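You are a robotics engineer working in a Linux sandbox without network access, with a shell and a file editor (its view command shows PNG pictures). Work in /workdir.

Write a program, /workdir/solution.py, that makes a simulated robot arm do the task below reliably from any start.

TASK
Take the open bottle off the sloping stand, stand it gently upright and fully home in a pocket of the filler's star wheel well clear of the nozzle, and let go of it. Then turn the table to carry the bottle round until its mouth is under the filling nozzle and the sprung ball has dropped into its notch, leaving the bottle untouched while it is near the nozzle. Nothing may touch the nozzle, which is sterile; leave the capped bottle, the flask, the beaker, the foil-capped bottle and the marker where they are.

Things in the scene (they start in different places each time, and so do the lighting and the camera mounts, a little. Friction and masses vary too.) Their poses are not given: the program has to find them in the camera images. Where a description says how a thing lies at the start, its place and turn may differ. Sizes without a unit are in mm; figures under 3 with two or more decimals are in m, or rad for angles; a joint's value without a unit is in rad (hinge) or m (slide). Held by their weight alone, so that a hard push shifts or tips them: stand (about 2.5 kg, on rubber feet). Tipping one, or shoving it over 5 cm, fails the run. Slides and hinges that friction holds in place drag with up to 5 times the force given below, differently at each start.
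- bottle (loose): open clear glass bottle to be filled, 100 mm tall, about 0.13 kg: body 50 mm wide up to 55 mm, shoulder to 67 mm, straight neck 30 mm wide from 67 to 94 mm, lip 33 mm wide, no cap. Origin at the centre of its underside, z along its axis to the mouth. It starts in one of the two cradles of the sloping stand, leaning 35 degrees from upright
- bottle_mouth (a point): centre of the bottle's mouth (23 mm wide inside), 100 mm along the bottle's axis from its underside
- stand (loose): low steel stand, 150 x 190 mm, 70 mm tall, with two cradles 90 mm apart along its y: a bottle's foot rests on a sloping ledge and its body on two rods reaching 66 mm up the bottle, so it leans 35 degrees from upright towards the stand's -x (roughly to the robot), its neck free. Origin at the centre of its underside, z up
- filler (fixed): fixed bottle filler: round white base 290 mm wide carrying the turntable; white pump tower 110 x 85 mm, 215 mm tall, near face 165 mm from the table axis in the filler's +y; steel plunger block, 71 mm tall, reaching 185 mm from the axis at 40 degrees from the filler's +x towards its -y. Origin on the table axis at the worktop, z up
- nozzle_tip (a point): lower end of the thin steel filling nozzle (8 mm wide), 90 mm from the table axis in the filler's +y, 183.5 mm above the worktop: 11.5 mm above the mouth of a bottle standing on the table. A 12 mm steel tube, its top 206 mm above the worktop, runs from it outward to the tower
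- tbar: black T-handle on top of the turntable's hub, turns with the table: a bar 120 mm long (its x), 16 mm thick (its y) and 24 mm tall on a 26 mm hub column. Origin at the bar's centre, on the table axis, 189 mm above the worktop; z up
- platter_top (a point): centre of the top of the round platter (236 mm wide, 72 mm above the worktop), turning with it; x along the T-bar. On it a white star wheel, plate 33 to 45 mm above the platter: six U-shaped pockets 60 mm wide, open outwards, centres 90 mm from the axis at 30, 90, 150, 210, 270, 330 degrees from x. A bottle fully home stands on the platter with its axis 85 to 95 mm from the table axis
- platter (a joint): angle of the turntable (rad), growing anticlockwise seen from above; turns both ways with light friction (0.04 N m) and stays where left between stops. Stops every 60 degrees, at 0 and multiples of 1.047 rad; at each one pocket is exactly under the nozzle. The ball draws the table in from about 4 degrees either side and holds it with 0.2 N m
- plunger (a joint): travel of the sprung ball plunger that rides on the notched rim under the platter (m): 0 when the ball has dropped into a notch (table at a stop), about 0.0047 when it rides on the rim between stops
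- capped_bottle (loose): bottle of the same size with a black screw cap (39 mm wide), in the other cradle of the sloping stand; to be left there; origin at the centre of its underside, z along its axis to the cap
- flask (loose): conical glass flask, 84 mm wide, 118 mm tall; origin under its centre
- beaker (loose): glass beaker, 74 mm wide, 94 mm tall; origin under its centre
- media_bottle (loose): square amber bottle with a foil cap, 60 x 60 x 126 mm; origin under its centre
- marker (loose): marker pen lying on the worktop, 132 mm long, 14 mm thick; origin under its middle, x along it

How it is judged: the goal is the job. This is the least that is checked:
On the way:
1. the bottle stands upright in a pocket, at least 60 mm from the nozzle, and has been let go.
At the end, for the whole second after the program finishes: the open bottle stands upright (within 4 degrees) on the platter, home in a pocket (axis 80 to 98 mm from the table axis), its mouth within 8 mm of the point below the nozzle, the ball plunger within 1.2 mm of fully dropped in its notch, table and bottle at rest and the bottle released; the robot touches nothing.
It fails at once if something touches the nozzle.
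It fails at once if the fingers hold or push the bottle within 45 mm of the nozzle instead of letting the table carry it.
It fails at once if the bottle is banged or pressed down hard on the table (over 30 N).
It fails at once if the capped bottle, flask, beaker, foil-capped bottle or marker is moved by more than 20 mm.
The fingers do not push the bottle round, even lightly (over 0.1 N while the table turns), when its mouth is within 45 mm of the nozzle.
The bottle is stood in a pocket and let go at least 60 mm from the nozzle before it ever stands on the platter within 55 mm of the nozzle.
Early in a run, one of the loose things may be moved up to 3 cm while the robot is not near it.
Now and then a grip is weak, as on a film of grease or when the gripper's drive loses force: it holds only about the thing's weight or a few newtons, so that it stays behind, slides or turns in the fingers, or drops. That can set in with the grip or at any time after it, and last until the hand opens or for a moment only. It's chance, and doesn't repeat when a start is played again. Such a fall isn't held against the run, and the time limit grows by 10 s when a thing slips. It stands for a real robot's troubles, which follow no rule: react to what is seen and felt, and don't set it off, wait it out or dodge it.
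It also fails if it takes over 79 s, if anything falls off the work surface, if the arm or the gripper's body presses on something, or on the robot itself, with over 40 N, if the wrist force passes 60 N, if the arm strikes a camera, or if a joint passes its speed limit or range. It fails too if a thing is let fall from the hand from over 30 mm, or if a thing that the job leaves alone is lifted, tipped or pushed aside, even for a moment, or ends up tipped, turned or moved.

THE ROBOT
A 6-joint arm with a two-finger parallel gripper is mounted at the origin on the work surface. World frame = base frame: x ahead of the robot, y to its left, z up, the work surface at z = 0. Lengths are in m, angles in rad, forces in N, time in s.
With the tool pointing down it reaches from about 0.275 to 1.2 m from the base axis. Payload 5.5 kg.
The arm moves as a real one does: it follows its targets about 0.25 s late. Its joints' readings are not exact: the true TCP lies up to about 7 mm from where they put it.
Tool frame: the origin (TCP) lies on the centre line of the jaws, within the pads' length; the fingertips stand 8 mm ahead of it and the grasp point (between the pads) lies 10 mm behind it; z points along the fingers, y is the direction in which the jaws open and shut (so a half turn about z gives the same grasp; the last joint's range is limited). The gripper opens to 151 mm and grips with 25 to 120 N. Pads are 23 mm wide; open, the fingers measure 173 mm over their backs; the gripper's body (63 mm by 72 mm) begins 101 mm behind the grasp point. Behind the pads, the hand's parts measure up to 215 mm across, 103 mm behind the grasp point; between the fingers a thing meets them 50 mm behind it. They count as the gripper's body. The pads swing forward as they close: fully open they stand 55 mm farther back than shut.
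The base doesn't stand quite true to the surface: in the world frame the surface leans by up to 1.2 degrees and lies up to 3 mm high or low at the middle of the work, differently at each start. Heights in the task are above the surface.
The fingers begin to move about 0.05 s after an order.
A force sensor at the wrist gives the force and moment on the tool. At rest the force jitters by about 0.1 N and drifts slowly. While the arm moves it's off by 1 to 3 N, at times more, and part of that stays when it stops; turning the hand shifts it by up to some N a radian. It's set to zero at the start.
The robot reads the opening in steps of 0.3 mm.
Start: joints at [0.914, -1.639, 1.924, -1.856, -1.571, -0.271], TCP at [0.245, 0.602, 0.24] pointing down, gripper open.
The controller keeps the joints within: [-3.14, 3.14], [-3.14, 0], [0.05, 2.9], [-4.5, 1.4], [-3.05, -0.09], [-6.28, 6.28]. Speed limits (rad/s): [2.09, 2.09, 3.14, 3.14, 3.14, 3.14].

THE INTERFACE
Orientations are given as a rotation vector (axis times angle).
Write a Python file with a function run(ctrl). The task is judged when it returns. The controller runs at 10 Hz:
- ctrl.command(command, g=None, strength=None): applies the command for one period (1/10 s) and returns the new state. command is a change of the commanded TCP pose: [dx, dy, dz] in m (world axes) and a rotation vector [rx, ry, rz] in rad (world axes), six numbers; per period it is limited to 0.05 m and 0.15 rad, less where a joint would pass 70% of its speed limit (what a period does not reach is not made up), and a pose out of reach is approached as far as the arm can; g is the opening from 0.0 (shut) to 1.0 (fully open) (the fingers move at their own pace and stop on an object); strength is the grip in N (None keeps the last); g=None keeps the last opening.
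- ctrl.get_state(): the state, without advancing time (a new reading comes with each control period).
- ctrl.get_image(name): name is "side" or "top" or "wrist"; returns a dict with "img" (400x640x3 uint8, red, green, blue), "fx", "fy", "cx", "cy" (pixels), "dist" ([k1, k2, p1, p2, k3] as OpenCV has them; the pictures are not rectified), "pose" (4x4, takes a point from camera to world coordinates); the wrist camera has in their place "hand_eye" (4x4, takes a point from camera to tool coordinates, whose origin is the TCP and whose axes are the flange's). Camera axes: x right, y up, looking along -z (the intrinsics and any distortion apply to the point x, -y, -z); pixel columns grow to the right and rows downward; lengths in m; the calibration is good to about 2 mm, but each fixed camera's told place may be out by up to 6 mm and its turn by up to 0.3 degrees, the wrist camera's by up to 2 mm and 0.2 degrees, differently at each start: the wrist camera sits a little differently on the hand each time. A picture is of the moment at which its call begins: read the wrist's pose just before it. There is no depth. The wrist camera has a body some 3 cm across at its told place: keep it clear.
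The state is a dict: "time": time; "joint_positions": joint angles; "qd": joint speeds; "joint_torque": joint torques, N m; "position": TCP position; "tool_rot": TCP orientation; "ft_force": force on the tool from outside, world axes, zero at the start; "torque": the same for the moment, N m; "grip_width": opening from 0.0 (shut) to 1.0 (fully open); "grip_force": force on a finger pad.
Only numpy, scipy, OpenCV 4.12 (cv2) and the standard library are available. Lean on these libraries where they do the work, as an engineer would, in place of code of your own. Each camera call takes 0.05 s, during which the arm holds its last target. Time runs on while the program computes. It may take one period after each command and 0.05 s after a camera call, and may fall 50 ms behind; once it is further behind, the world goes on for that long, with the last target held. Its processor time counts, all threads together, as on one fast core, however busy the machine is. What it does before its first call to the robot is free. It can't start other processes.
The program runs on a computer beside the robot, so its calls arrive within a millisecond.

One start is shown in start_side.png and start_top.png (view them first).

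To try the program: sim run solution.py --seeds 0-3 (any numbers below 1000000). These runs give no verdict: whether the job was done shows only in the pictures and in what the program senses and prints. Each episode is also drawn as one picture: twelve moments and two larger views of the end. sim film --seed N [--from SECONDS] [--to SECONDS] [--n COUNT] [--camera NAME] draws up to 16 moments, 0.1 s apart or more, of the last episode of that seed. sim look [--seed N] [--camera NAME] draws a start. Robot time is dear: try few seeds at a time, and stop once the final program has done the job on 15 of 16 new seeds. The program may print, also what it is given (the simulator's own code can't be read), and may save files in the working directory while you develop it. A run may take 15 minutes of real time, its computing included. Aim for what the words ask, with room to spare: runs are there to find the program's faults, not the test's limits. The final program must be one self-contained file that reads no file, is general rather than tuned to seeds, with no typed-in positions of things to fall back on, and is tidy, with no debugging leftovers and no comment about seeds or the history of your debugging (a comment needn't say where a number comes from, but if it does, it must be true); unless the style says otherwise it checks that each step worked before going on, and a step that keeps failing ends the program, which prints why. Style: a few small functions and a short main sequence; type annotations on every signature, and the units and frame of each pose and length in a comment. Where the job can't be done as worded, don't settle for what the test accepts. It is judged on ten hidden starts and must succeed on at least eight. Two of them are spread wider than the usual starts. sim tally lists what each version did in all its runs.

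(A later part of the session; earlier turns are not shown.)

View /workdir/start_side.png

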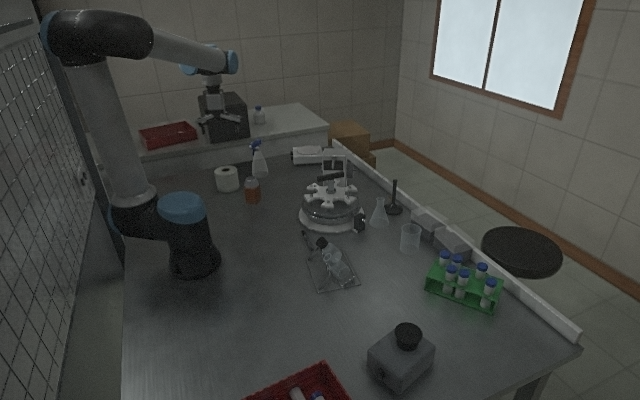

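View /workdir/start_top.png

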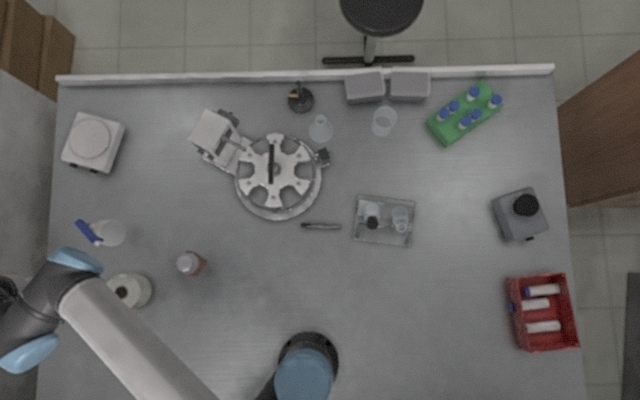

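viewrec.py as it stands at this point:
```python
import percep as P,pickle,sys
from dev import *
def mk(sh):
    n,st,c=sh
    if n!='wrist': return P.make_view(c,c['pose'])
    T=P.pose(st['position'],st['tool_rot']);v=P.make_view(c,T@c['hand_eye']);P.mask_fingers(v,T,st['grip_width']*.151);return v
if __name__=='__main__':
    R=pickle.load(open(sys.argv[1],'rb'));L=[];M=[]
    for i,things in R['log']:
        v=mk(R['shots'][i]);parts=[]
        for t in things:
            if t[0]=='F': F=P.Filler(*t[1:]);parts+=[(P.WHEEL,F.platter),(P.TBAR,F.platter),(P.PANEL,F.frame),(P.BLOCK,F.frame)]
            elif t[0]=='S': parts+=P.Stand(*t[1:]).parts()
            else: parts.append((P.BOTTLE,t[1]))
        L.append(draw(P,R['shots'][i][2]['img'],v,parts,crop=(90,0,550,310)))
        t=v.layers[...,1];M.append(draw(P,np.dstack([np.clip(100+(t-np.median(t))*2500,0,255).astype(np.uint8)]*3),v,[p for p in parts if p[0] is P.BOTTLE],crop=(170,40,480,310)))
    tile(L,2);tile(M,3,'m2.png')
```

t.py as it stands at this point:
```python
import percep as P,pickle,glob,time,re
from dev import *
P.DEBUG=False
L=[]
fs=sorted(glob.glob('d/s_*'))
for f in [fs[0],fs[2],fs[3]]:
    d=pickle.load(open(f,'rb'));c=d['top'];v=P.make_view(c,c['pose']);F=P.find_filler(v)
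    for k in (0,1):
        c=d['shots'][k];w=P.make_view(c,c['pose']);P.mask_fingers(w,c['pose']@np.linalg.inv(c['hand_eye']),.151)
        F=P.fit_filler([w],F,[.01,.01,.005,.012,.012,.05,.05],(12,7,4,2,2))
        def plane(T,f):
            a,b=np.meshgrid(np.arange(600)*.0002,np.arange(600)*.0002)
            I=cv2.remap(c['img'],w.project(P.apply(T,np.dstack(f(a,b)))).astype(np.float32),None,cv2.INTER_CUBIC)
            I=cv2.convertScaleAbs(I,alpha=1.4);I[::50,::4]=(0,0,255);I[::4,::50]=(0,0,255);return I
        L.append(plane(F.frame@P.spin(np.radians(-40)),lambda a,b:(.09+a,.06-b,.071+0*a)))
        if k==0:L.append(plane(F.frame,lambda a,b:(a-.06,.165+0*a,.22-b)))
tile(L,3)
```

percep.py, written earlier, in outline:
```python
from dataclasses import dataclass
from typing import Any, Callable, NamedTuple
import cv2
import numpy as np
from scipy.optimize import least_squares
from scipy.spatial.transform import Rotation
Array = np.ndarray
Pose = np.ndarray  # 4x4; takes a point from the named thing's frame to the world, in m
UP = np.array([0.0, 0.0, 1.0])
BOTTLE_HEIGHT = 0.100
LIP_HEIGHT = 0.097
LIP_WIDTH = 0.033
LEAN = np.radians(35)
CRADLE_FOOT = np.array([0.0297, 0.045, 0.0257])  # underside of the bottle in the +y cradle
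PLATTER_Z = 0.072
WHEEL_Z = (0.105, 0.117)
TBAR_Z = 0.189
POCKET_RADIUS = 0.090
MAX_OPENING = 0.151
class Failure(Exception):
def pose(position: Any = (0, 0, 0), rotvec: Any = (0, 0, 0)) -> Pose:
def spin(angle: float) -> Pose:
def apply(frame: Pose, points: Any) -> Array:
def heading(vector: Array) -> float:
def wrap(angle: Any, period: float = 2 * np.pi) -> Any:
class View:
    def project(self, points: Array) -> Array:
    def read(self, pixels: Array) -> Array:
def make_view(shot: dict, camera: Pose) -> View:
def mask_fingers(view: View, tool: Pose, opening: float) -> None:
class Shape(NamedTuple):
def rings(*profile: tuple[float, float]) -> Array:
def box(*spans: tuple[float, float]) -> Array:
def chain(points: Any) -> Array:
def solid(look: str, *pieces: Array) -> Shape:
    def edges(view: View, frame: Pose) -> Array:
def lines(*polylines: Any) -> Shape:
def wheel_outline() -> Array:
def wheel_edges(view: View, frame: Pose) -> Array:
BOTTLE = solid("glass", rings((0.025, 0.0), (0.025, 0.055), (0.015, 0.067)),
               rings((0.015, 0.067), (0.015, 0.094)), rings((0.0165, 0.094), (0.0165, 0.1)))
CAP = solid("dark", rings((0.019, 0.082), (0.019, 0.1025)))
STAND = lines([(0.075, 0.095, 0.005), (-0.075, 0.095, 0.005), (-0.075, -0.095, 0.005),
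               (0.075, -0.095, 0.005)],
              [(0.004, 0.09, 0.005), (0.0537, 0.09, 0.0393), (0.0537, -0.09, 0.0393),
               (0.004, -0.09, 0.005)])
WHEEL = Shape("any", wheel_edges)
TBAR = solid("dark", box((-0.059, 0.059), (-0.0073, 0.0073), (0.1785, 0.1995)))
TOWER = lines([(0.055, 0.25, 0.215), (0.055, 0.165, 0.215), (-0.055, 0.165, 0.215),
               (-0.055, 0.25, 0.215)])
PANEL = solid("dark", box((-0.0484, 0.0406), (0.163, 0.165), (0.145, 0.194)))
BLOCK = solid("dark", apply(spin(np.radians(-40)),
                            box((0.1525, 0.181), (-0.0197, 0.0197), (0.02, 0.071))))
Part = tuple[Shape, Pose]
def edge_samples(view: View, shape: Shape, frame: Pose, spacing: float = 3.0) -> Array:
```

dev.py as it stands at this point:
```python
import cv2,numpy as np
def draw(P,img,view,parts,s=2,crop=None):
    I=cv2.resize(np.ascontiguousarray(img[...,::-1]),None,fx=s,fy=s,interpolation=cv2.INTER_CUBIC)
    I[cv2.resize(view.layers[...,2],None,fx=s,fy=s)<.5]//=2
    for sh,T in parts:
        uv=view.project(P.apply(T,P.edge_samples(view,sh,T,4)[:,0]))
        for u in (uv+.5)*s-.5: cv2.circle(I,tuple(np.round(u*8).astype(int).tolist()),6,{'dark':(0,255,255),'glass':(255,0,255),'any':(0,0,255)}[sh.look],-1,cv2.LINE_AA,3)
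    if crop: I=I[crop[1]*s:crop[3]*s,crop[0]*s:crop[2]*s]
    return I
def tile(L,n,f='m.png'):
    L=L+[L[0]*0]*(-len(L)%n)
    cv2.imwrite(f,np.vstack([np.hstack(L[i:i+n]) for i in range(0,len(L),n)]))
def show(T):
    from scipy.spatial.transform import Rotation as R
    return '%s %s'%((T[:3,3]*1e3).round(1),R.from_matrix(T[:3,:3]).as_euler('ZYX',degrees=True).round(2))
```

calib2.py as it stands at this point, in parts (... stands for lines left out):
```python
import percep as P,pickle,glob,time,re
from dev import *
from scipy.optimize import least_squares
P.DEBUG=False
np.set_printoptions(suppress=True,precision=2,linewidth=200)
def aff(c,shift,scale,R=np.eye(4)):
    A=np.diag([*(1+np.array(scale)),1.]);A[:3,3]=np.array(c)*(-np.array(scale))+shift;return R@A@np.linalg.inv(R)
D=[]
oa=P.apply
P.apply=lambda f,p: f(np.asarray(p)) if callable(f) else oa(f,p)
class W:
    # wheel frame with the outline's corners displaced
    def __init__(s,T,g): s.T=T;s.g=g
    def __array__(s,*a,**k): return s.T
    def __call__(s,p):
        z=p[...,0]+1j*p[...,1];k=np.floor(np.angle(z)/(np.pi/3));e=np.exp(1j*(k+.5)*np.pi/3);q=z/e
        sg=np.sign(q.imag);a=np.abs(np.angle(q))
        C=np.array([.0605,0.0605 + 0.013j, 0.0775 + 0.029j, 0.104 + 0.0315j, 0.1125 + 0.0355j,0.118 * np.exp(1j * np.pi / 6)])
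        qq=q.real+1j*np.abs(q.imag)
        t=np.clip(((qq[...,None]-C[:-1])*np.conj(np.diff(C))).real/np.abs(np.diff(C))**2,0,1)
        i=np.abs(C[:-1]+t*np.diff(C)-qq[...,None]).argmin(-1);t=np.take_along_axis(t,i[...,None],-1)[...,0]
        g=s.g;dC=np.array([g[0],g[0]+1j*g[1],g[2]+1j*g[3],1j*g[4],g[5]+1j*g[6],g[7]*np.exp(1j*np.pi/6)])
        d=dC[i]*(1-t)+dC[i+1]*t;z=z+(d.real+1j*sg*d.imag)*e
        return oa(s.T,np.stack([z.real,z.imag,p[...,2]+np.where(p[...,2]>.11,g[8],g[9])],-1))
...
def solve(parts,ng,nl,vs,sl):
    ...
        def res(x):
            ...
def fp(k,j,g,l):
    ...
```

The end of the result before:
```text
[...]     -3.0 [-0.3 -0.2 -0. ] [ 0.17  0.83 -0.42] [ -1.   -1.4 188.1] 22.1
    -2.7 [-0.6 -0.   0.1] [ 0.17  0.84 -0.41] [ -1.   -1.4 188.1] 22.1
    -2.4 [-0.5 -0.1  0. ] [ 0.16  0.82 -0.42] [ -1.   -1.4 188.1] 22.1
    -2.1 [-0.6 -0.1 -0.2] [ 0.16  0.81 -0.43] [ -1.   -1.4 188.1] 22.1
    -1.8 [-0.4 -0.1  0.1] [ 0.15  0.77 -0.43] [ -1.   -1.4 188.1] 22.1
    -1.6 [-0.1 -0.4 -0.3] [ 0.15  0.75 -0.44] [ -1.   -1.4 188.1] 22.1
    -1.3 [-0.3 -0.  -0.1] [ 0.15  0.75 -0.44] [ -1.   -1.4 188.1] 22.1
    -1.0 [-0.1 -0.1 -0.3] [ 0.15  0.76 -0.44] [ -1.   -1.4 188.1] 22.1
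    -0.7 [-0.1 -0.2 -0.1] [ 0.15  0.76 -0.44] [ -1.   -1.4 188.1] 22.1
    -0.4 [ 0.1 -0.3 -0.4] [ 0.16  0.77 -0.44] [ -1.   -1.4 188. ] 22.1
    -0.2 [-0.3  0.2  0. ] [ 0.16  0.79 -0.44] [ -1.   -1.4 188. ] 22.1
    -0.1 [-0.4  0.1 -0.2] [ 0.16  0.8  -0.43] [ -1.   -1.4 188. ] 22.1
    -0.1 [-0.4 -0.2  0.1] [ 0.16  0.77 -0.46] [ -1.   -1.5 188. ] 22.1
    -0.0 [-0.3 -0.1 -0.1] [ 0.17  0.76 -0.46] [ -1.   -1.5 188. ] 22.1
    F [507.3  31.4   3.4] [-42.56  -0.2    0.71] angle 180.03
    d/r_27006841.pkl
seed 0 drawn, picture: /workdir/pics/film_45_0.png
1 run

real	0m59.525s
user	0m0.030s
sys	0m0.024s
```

```bash
cd /workdir; python3 viewrec.py d/r_27006841.pkl; python3 -c "
import pickle,numpy as np
np.set_printoptions(suppress=True,precision=2)
for s in pickle.load(open('d/r_27006841.pkl','rb'))['states'][65:235:2]: print(round(s['time'],1),(s['position']*1e3).round(1),s['ft_force'],round(s['grip_width']*151,1),round(s['grip_force'],1))"
```

View /workdir/m.png

View /workdir/m2.png

View /workdir/pics/film_45_0.png

```text
6.9 [ 442.  -335.3  144.9] [0.05 0.14 0.13] 118.7 0.0
7.1 [ 442.  -335.3  144.9] [ 0.14  0.1  -0.15] 80.7 0.0
7.3 [ 442.  -335.3  144.9] [0.24 0.08 0.11] 55.0 0.0
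7.5 [ 442.1 -335.3  144.8] [0.07 0.32 0.31] 55.0 0.0
7.7 [ 443.6 -335.5  139.4] [-0.04  0.59  0.54] 55.0 0.0
7.9 [ 448.1 -335.4  122.7] [0.15 1.19 1.06] 55.0 0.0
8.1 [ 452.7 -334.9  105.1] [ 0.41 -0.2   0.05] 55.0 0.0
8.3 [ 454.6 -334.6   97.8] [-0.07 -0.52  0.16] 55.0 0.0
8.5 [ 455.2 -334.7   96. ] [ 0.11 -0.04  0.19] 55.0 0.0
8.7 [ 455.3 -334.7   95.6] [ 0.18 -0.51  0.26] 32.7 0.0
8.9 [ 455.3 -334.9   95.9] [-8.67  5.75 15.22] 27.1 48.8
9.2 [ 455.3 -334.6   95.6] [ 0.31 -0.06 -0.64] 29.6 5.8
9.4 [ 455.2 -334.4  102.7] [ 0.74  0.44 -2.18] 26.5 54.2
9.6 [ 455.4 -334.9  127.5] [ 0.69 -0.52 -2.05] 26.5 54.2
9.8 [ 455.6 -335.4  162.7] [ 0.95 -0.35 -0.65] 26.5 54.2
10.0 [ 455.6 -335.3  190.9] [-0.68 -0.39 -0.79] 26.5 54.2
10.2 [ 455.4 -334.9  201.9] [ 0.34  0.55 -1.1 ] 26.5 54.2
10.4 [ 455.3 -334.7  204.6] [ 0.41 -0.68 -1.02] 26.5 54.2
10.6 [ 455.2 -334.5  205.2] [ 0.3  -0.56 -1.17] 26.5 54.2
10.8 [ 455.8 -331.1  205.5] [-0.5  -1.7  -0.87] 26.5 54.2
11.0 [ 458.3 -317.9  206.4] [ 0.05 -1.3  -1.21] 26.5 54.3
11.2 [ 462.8 -293.7  208. ] [-0.77  0.78 -2.18] 26.5 54.3
11.4 [ 469.  -260.9  210.2] [ 1.02 -2.57 -3.19] 26.5 54.3
11.6 [ 475.9 -222.5  212.8] [-0.77 -1.56 -0.82] 26.5 54.3
11.8 [ 483.2 -181.9  215.5] [-0.68 -1.56 -0.42] 26.5 54.3
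12.0 [ 490.  -142.2  218.2] [-0.02 -1.74 -2.5 ] 26.5 54.3
12.2 [ 495.9 -106.8  220.7] [ 0.44 -2.03 -0.55] 26.5 54.3
12.4 [500.4 -79.2 222.7] [-0.95  0.44 -1.97] 26.5 54.3
12.6 [503.1 -62.7 223.9] [-0.41  0.59 -1.3 ] 26.5 54.3
12.8 [504.1 -56.8 224.4] [ 0.05 -0.21 -1.44] 26.5 54.3
13.0 [504.3 -55.3 224.5] [ 0.26 -1.37 -1.24] 26.5 54.3
13.3 [504.4 -55.  224.4] [-0.02 -1.06 -0.94] 26.5 54.3
13.5 [504.9 -54.5 219.7] [-0.62 -0.36 -0.75] 26.5 54.3
13.7 [505.1 -54.  215.6] [-0.19 -1.26 -1.54] 26.5 54.3
13.9 [505.2 -53.9 214.5] [-0.22 -1.   -1.37] 26.5 54.3
14.1 [505.3 -53.9 214. ] [-0.21 -0.5  -1.08] 26.5 54.3
14.3 [505.3 -53.9 212. ] [-0.28 -0.95 -1.34] 26.5 54.3
14.5 [505.5 -54.1 207.5] [-0.18 -3.41 -0.44] 26.5 54.5
14.7 [505.5 -54.2 200.6] [-0.52 -3.39 -0.57] 26.5 54.5
14.9 [505.4 -54.2 192.4] [-0.65 -3.83 -0.66] 26.5 54.5
15.1 [505.4 -54.2 184. ] [-0.54 -3.62  0.45] 26.5 54.5
15.3 [505.4 -54.2 176.5] [-0.35 -4.14 -0.21] 26.5 54.5
15.5 [505.4 -54.2 171. ] [-0.07 -3.86  0.16] 26.5 54.5
15.7 [505.4 -54.3 168.4] [ 0.49 -4.57 -0.34] 26.5 54.5
15.9 [505.7 -54.3 168. ] [-1.23 -3.39  8.63] 26.5 55.5
16.1 [505.8 -54.4 168. ] [-1.43 -3.13 10.16] 26.5 55.7
16.3 [505.8 -54.4 168. ] [-1.61 -2.94 10.55] 26.5 55.7
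16.5 [505.8 -54.4 168. ] [-1.64 -3.09 10.66] 26.5 55.7
16.7 [505.9 -54.4 167.9] [-1.94 -2.79 13.28] 26.5 56.0
16.9 [506.1 -54.5 167.8] [-2.83 -2.22 19.12] 26.5 56.7
17.1 [505.8 -54.4 168. ] [-0.8  -3.05  7.82] 26.5 55.4
17.3 [505.5 -54.1 167.9] [-0.24 -0.72 -0.35] 33.0 0.0
17.5 [505.3 -53.9 167.8] [-0.02 -1.   -0.47] 55.0 0.0
17.7 [505.3 -54.  168. ] [-0.31 -0.7  -0.91] 55.0 0.0
17.9 [505.  -57.4 177.2] [ 0.19  0.42 -1.92] 55.0 0.0
18.1 [504.8 -68.5 205.5] [-0.72 -0.51 -0.47] 55.0 0.0
18.3 [504.4 -79.8 235.4] [-0.52 -1.75  0.39] 61.5 0.0
18.5 [503.8 -82.5 248.3] [-0.23 -1.66  0.42] 93.3 0.0
18.7 [503.6 -77.1 252.7] [ 0.04 -1.33 -0.7 ] 125.2 0.0
18.9 [503.8 -65.5 255.6] [-0.14  0.07 -0.28] 150.0 0.0
19.1 [503.9 -49.7 258.7] [-0.82 -1.76 -0.17] 150.9 0.0
19.3 [504.1 -31.6 262.1] [-2.53 -1.14 -0.62] 150.9 0.0
19.5 [504.2 -13.2 265.7] [-1.62 -0.29 -0.49] 150.9 0.0
19.7 [504.4   3.6 269. ] [-1.4   0.63 -0.13] 150.9 0.0
19.9 [504.6  17.  271.8] [-1.34 -1.11 -1.15] 150.9 0.0
20.1 [504.8  25.2 273.6] [-0.5  -0.05 -0.98] 150.9 0.0
20.3 [504.9  28.1 274.2] [-0.61 -0.59 -0.19] 150.9 0.0
20.5 [504.9  28.8 274.3] [-0.66 -0.78 -0.29] 150.9 0.0
20.7 [504.9  29.  274.4] [-0.39 -0.7  -0.52] 146.7 0.0
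20.9 [504.9  29.  274.4] [-0.45 -0.71 -0.35] 118.7 0.0
21.1 [504.9  29.  274.4] [-0.42 -0.88 -0.4 ] 80.7 0.0
21.3 [504.9  29.  274.4] [-0.54 -0.78 -0.5 ] 48.6 0.0
21.5 [504.9  29.  274.4] [-0.54 -0.64 -0.25] 45.0 0.0
21.7 [505.1  29.  273.3] [-0.81 -0.69  0.08] 45.0 0.0
21.9 [505.7  28.9 263.4] [-0.65 -0.66  1.94] 45.0 0.0
22.1 [506.9  28.8 242.5] [-0.47 -1.07  0.59] 45.0 0.0
22.3 [508.2  28.7 217.9] [-0.18  0.11  0.02] 45.0 0.0
22.5 [508.8  28.8 199.6] [-0.94 -0.26 -0.19] 45.0 0.0
22.7 [509.1  28.8 192.7] [-0.39 -0.52 -0.38] 45.0 0.0
22.9 [509.2  28.8 191. ] [-0.78 -0.06  0.13] 45.0 0.0
23.1 [509.3  28.2 190.8] [ -7.72 -13.95  14.02] 23.2 22.2
23.3 [509.4  28.  191.1] [-7.11 -7.71  9.13] 22.3 30.8
23.5 [509.4  27.9 191.1] [-5.67 -7.58  7.39] 22.3 30.5
23.7 [509.3  27.8 191.2] [-1.41 -6.73  1.97] 22.3 29.9
23.9 [509.2  27.8 191.3] [ 2.04 -5.04 -1.57] 22.1 30.2
```

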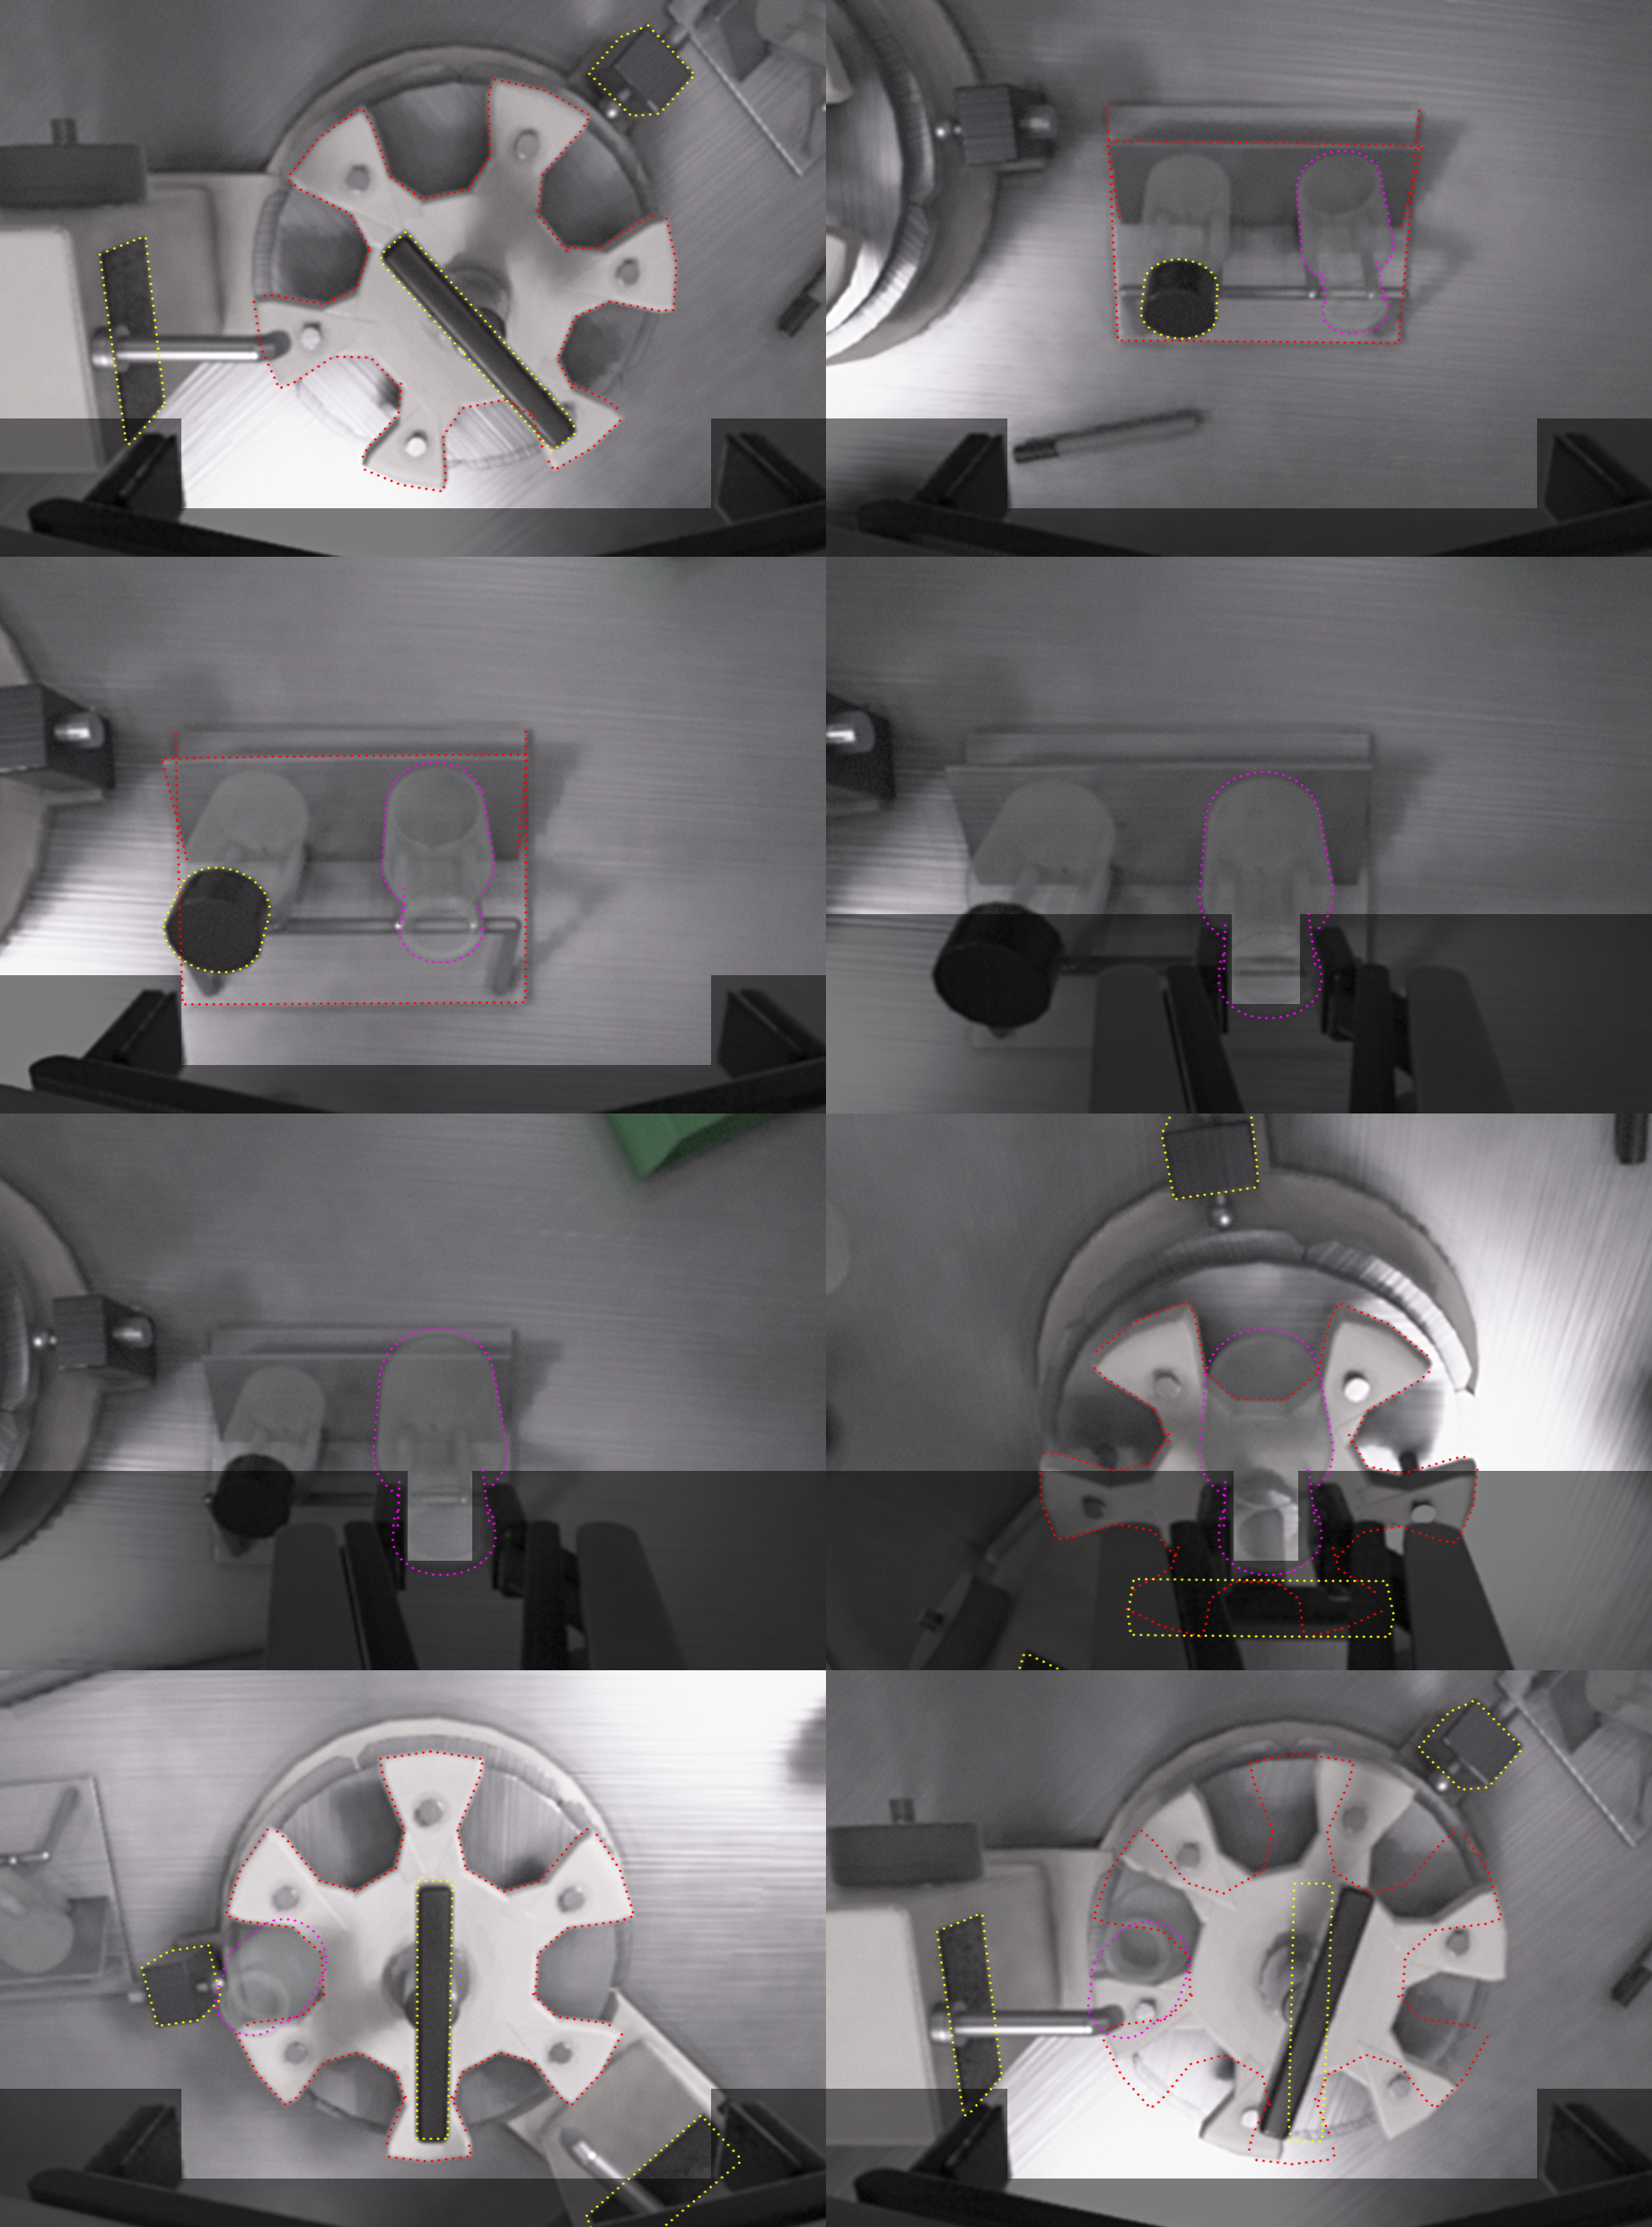

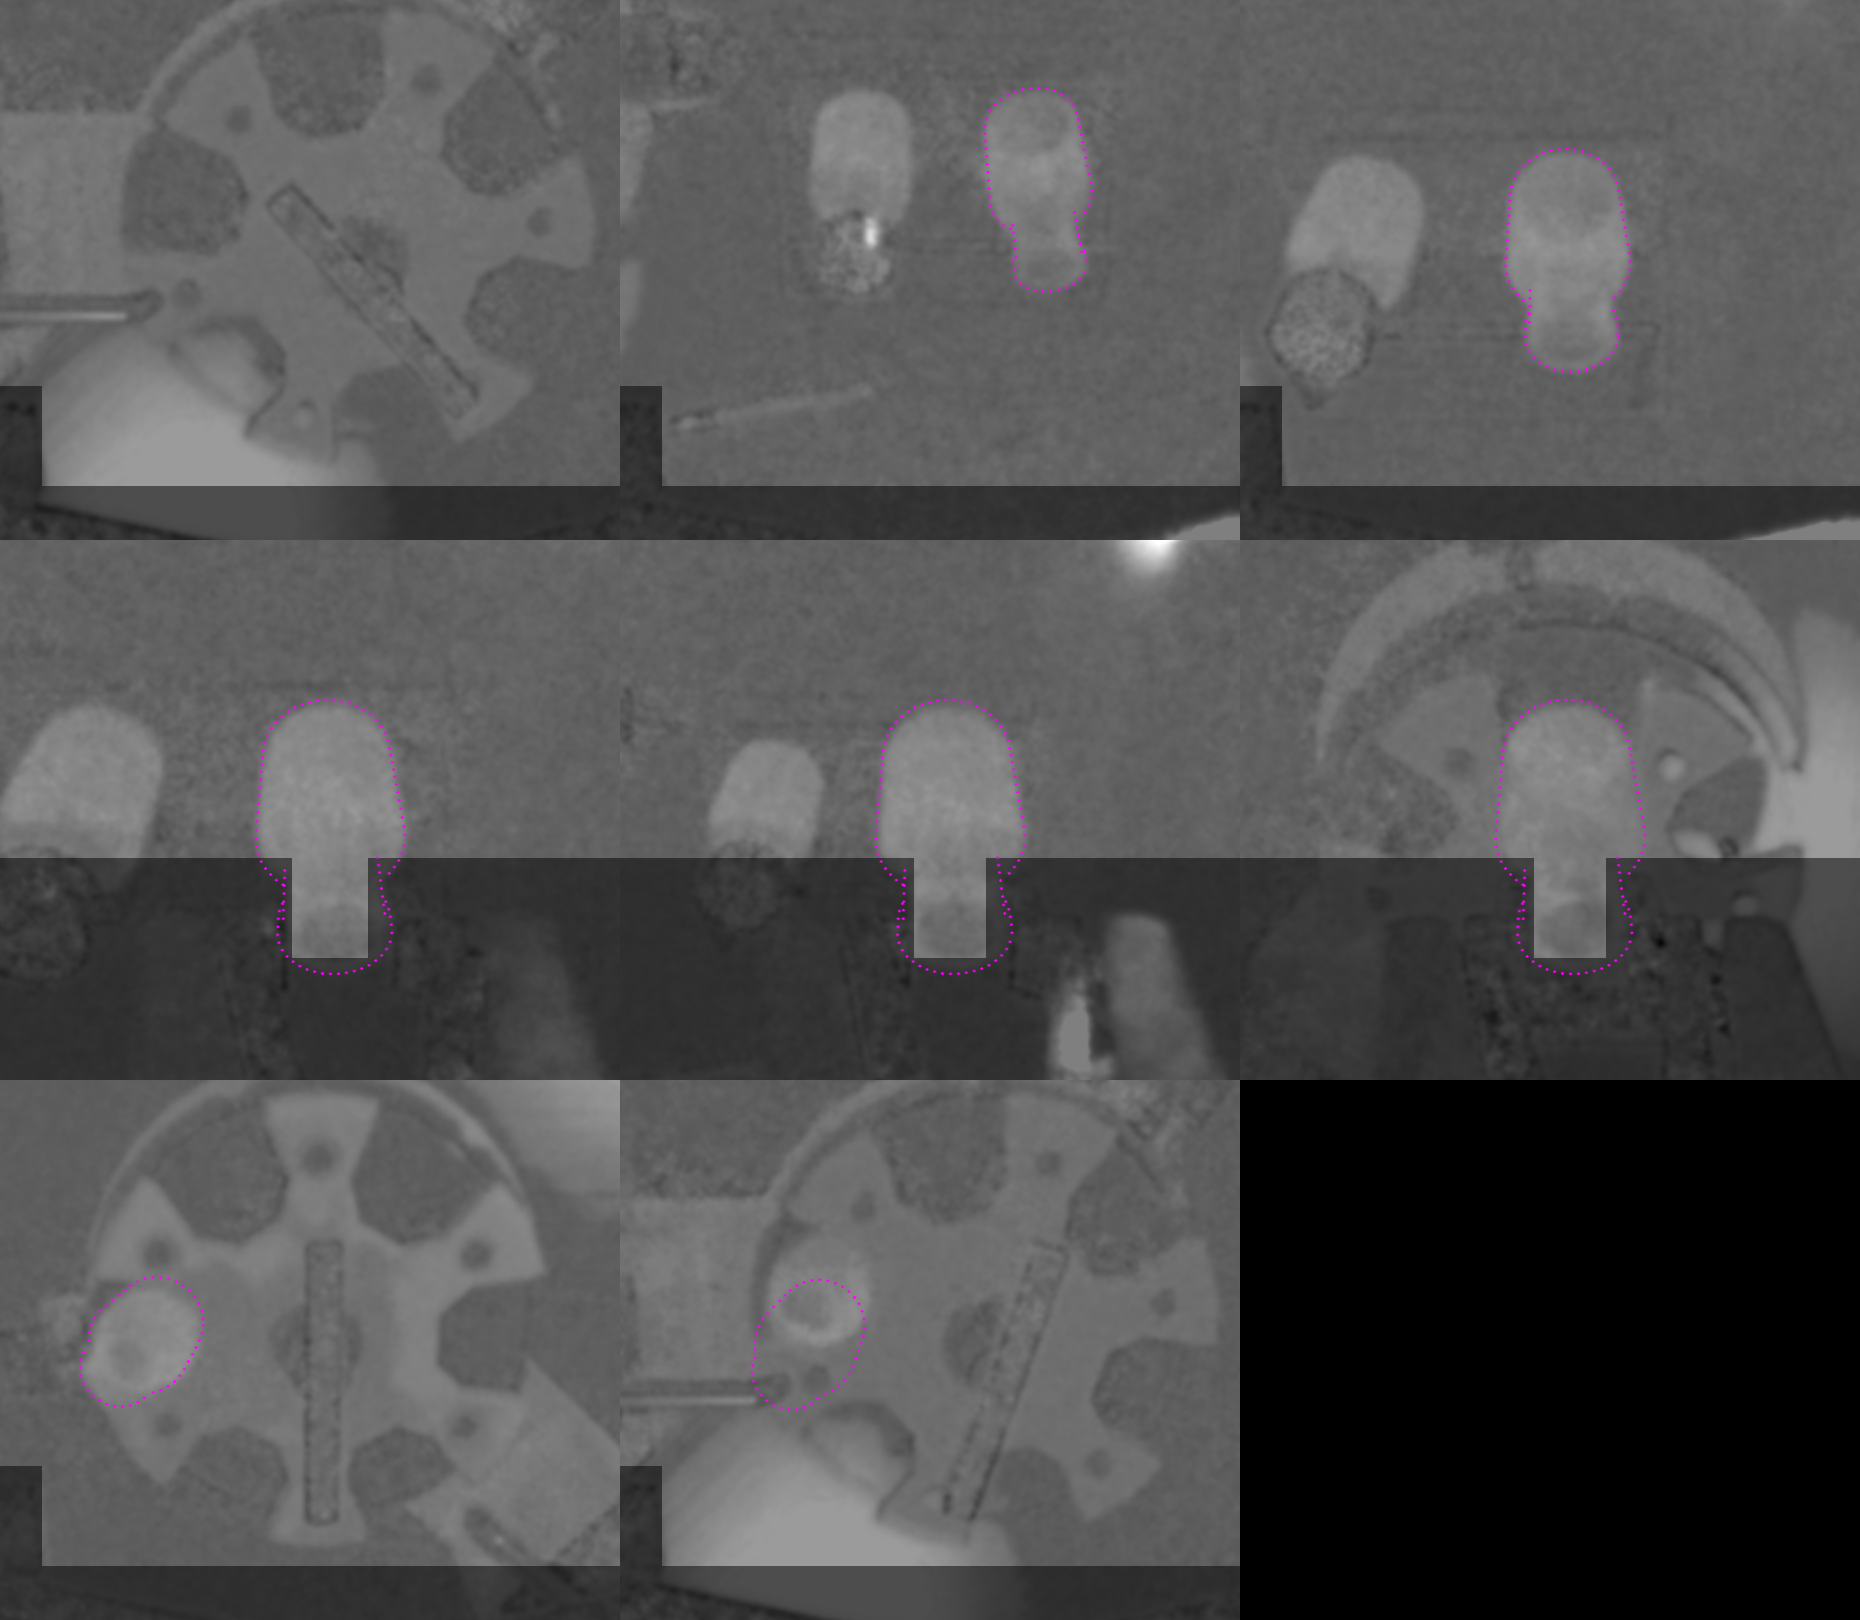

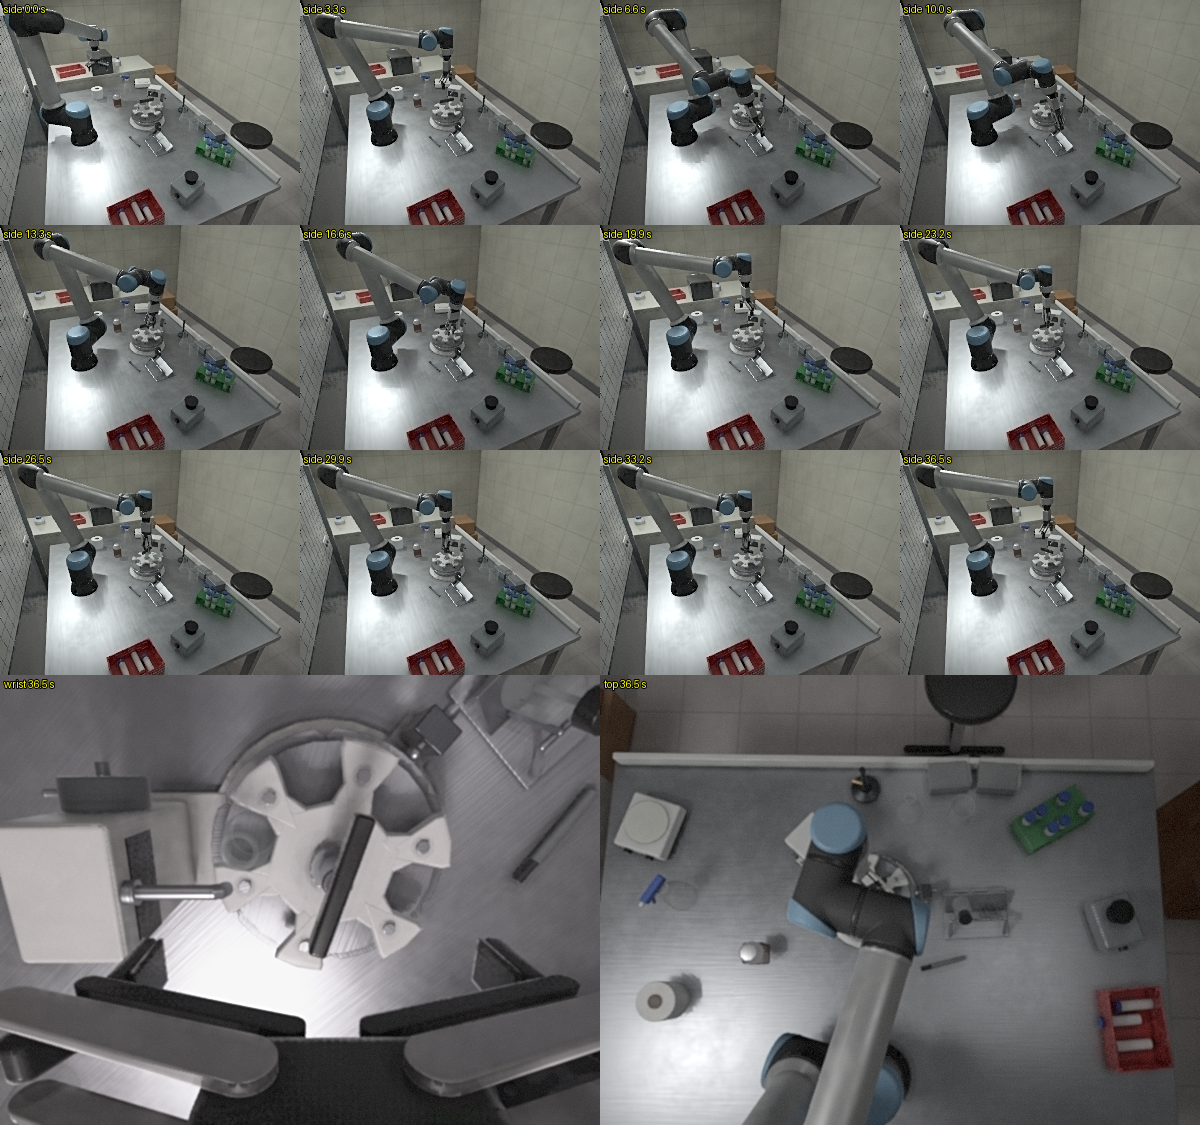

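```bash
cd /workdir; cat > t.py <<'E'
import pickle,glob,cv2,numpy as np
for f in sorted(glob.glob('d/s_*'))[:3]:
    c=pickle.load(open(f,'rb'))['shots'][0];print([c[k] for k in('fx','cx','cy')],c['dist'][0],c['hand_eye'][:3,3],c['hand_eye'][:3,2])
R=pickle.load(open('d/r_27006841.pkl','rb'))
z=lambda I,x,y:cv2.resize(cv2.convertScaleAbs(I[y:y+150,x:x+160,::-1],alpha=2),None,fx=6,fy=6,interpolation=cv2.INTER_CUBIC)
d=pickle.load(open(sorted(glob.glob('d/s_*'))[3],'rb'))
cv2.imwrite('m.png',np.hstack([z(R['shots'][5][2]['img'],255,170),z(d['shots'][1]['img']//2,205,170)]))
for s in R['states'][84:93]: print(round(s['time'],1),s['ft_force'].round(1),round(s['grip_width']*151,1),round(s['grip_force'],1))
E
python3 t.py
```

View /workdir/m.png

```text
[374.2209161948012, 321.597722869987, 203.5609953927291] -0.058015643476483456 [ 0.08617495 -0.0090281  -0.21509333] [ 0.32005895 -0.00105528 -0.94739704]
[374.2209161948012, 321.597722869987, 203.5609953927291] -0.058015643476483456 [ 0.08617544 -0.00902766 -0.21509487] [ 0.32005895 -0.00105528 -0.94739704]
[374.2209161948012, 321.597722869987, 203.5609953927291] -0.058015643476483456 [ 0.08617469 -0.00902759 -0.21509454] [ 0.32005895 -0.00105528 -0.94739704]
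8.8 [-8.6  5.8 15.2] 27.1 48.8
8.9 [-8.7  5.8 15.2] 27.1 48.8
9.0 [ 0.9  0.1 -0.1] 28.5 25.2
9.2 [ 0.3 -0.1 -0.6] 29.6 5.8
9.3 [ 0.2 -0.3 -0.9] 29.6 5.5
9.4 [ 0.7  0.4 -2.2] 26.5 54.2
9.5 [ 0.1 -0.9 -1.4] 26.5 54.2
9.6 [ 0.7 -0.5 -2. ] 26.5 54.2
9.7 [ 1.2 -1.5 -0.5] 26.5 54.2
```

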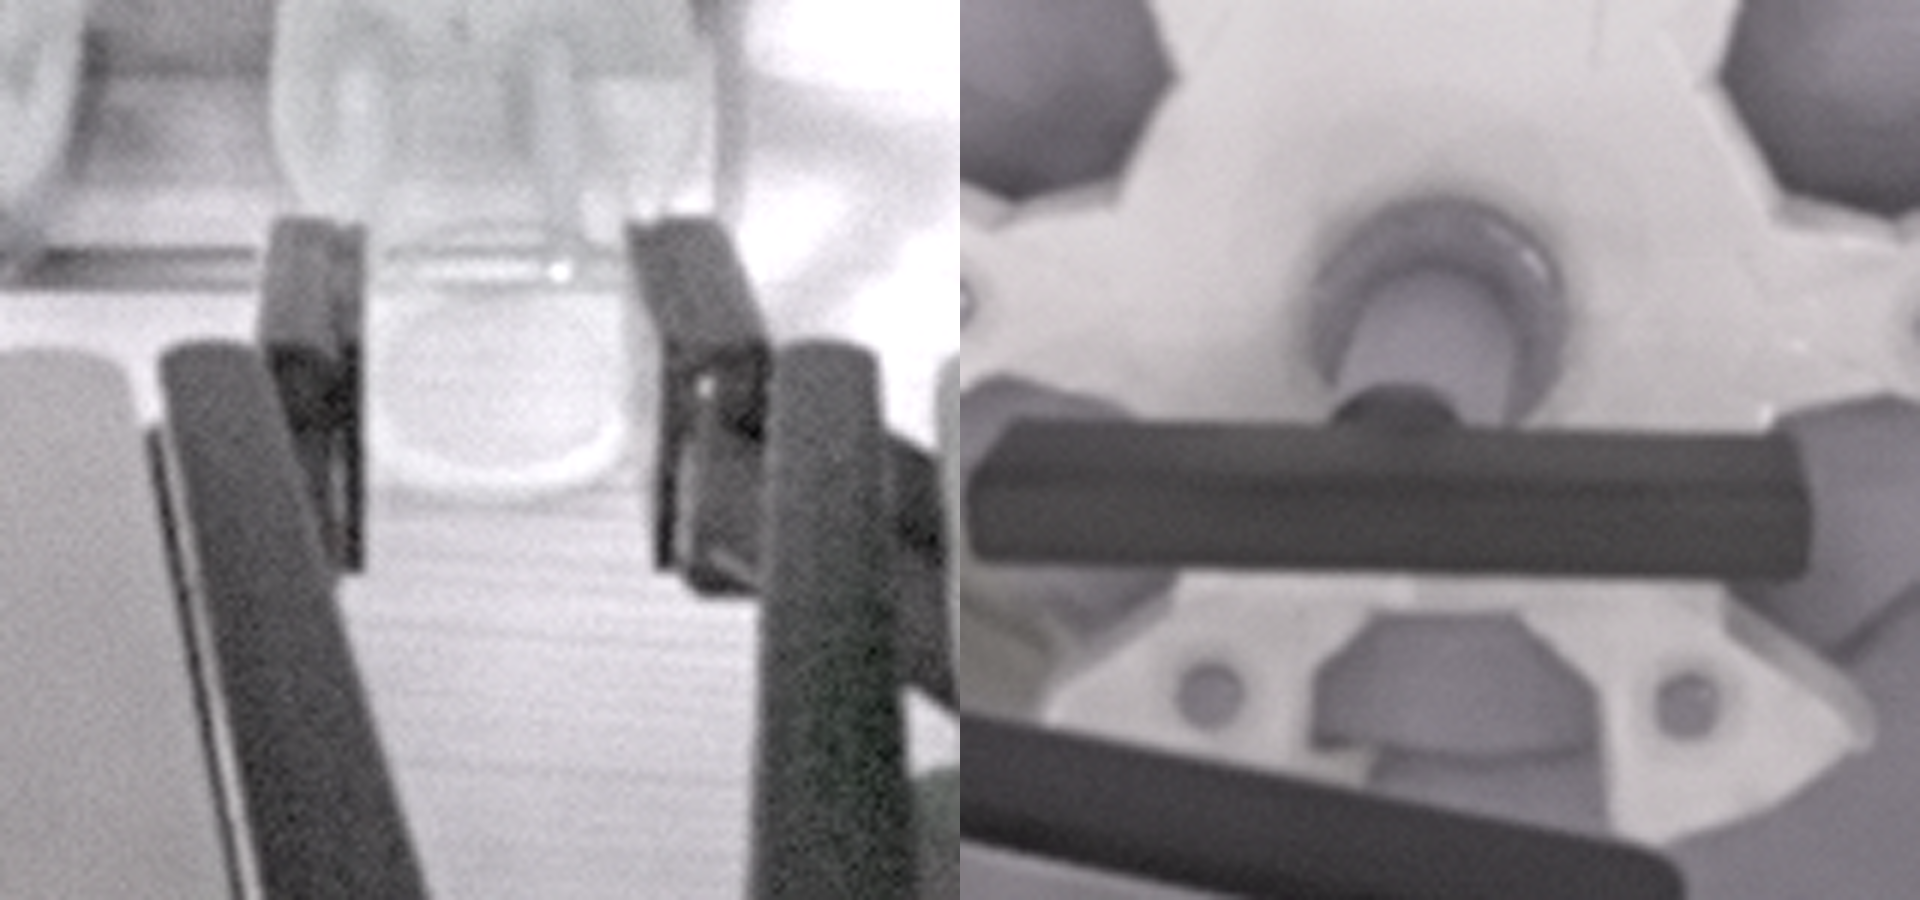

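```bash
cd /workdir; cat > calib3.py <<'E'
import percep as P,pickle,glob,sys,copy
from dev import *
from viewrec import mk
from scipy.optimize import least_squares
from scipy.sparse import lil_matrix
np.set_printoptions(suppress=True,precision=2,linewidth=200)
src=open('calib2.py').read()
exec(src[src.index('def aff'):src.index('D=[]')]);exec(src[src.index('oa=P.apply'):src.index('for f in sorted')].replace("C=np.array([.0605,0.0605 + 0.013j, 0.0775 + 0.029j, 0.104 + 0.0315j, 0.1125 + 0.0355j,0.118","C=np.array([.0603,0.0603 + 0.0129j, 0.0755 + 0.0274j, 0.104 + 0.0313j, 0.1123 + 0.0344j,0.118"))
D=[]
for f in sorted(glob.glob('d/s_*')):
    d=pickle.load(open(f,'rb'));c=d['top'];v=P.make_view(c,c['pose']);F=P.find_filler(v);V=[]
    for c in d['shots']:
        w=P.make_view(c,c['pose']);P.mask_fingers(w,c['pose']@np.linalg.inv(c['hand_eye']),.151);V.append(w)
    F=P.fit_filler(V[:1],F,[.01,.01,.005,.012,.012,.05,.05],(12,7,4,2,2));F=P.fit_filler(V[:2],F,[.01,.01,.005,.012,.012,.05,.05],(4,2))
    D.append((V[:2],F))
R=pickle.load(open('d/r_27006841.pkl','rb'));D.append(([mk(R['shots'][R['log'][i][0]]) for i in (0,5,6)],P.Filler(*R['log'][0][1][0][1:])))
def parts(k,g,l):
    F=D[k][1];g=g*1e-3;l=l*1e-3
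    fr=P.nudged(F.frame,l,.117);pl=fr@P.spin(F.angle+l[6])
    return [(P.WHEEL,W(pl,g[12:22])),(P.TBAR,pl@aff((0,0,.189),(0,0,0),g[1:4]/[.059,.0073,.0105])),
      (P.PANEL,fr@aff((0,.164,.17),g[4:7],(g[7]/.045,0,g[8]/.025))),(P.BLOCK,fr@aff((.1665,0,.071),(g[9],0,0),(g[10]/.0145,g[11]/.02,0),P.spin(np.radians(-40))))]
ng,nl=25,13
base=[[(v.camera.copy(),v.focal.copy(),v.centre.copy()) for v in V] for V,_ in D]
def setv(k,g,l):
    for v,(c,f,ce) in zip(D[k][0],base[k]): v.camera=c@P.pose(l[7:10]*1e-3,l[10:13]*1e-3);v.focal=f*(1+g[22]/100);v.centre=ce+g[23:25]
for sf in (1e-3,2):
  x=np.zeros(ng+nl*len(D));sg=np.r_[np.full(20,3.),.3,.3,sf,sf,sf];sl=np.array([20,20,20,20,20,50,50,1,1,1,1.7,1.7,1.7])
  for reach in (4,3,2):
    M=[]
    for k in range(len(D)):
        l=x[ng+k*nl:][:nl];setv(k,x,l);M.append([(i,P.match_edges(v,sh,T,reach)) for v in D[k][0] for i,(sh,T) in enumerate(parts(k,x,l))])
    def res(x):
        o=[]
        for k in range(len(D)):
            l=x[ng+k*nl:][:nl];setv(k,x,l);pp=parts(k,x,l);o+=[m(pp[i][1])/.5 for i,m in M[k]]
        e=np.concatenate(o);return np.r_[np.sign(e)*np.sqrt(np.log1p(e*e))*.5,x[:ng]/sg,(x[ng:].reshape(-1,nl)/sl).ravel()]
    r=least_squares(res,x,method='lm',max_nfev=1200,ftol=1e-4);x=r.x
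  print(r.cost,'\ntbar',x[1:4],'panel',x[4:9],'block',x[9:12],'\nwheel',x[12:22],'cam',x[22:25]);L=x[ng:].reshape(-1,nl);print(L,'\n',L.mean(0),[round(D[k][1].frame[2,3]*1e3+L[k,2],1) for k in range(len(D))])
E
time python3 calib3.py
```

```text
716.635343658014 
tbar [-0.21  0.13 -1.36] panel [-0.38  0.11 -3.76 -0.48 -0.9 ] block [-1.64 -0.32 -0.29] 
wheel [-0.96 -0.29 -1.28 -0.04 -0.56 -1.78 -0.64 -1.55 -1.05 -0.94] cam [ 0. -0. -0.]
[[  2.01   1.25   3.63  -6.4    5.71   2.77  -3.39  -1.28   0.94   0.31   0.62   0.46  -0.27]
 [  0.13  -1.78   3.75  -3.88   4.99   0.15  -0.59   1.09   0.14   0.04  -0.05  -1.92  -0.04]
 [  0.81  -1.18   3.24  -5.26   7.41   3.37  -3.01   0.6    0.6    0.19  -0.22  -1.37  -0.05]
 [ -0.04  -0.08   4.08  -6.14   3.8    1.81  -0.9   -0.48  -0.75  -0.27  -0.43  -1.04  -0.77]
 [  0.16   1.15   4.04 -10.72   6.58   3.32  -2.77  -1.16  -0.56  -0.2   -1.55  -0.05  -0.78]
 [  0.55   1.64   3.11 -11.37   8.64   4.03  -3.    -1.74   0.3    0.1   -2.13   0.34  -0.63]
 [  2.     0.57  -0.01  -6.96   7.3    4.77  -5.36  -0.32   1.69  -3.72   1.65   0.72  -0.04]] 
 [ 0.8   0.22  3.12 -7.25  6.35  2.89 -2.72 -0.47  0.34 -0.51 -0.3  -0.41 -0.37] [np.float64(0.5), np.float64(9.7), np.float64(4.8), np.float64(5.9), np.float64(2.2), np.float64(7.6), np.float64(4.6)]
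703.3182843745428 
tbar [-0.74  0.07 -1.43] panel [-0.54 -0.97 -4.44 -0.65 -0.62] block [-3.34 -0.3  -0.31] 
wheel [-1.53 -0.41 -2.07 -0.38 -0.69 -2.93 -0.78 -2.63 -0.96 -0.66] cam [ 1.69 -0.45 -0.11]
[[  1.24   1.03   0.96  -5.67   5.86   2.9   -3.27  -1.13   1.4    0.47   0.9    0.66  -0.05]
 [ -0.77  -2.01   1.18  -3.31   5.87   0.39  -0.7    1.2    0.37   0.12   0.17  -1.82   0.1 ]
 [  0.04  -1.33   0.62  -4.65   7.35   3.19  -2.57   0.71   0.95   0.32   0.1   -1.27   0.1 ]
 [ -0.99  -0.19   1.48  -5.62   4.79   2.2   -0.65  -0.36  -0.53  -0.18  -0.33  -0.75  -0.56]
 [ -0.77   0.98   1.41  -9.72   6.79   3.36  -2.53  -1.04  -0.34  -0.12  -1.36   0.14  -0.61]
 [  0.01   1.49   0.47 -10.78   8.77   3.93  -2.92  -1.58   0.69   0.23  -1.47   0.46  -0.44]
 [  1.97   0.67  -1.98  -7.21   8.76   5.07  -5.93  -0.57   2.45  -2.83   2.17   0.84  -0.17]] 
 [ 0.1   0.09  0.59 -6.71  6.88  3.01 -2.65 -0.4   0.71 -0.28  0.03 -0.25 -0.23] [np.float64(-2.2), np.float64(7.2), np.float64(2.1), np.float64(3.3), np.float64(-0.5), np.float64(5.0), np.float64(2.6)]

real	0m42.258s
user	0m44.209s
sys	0m0.356s
```

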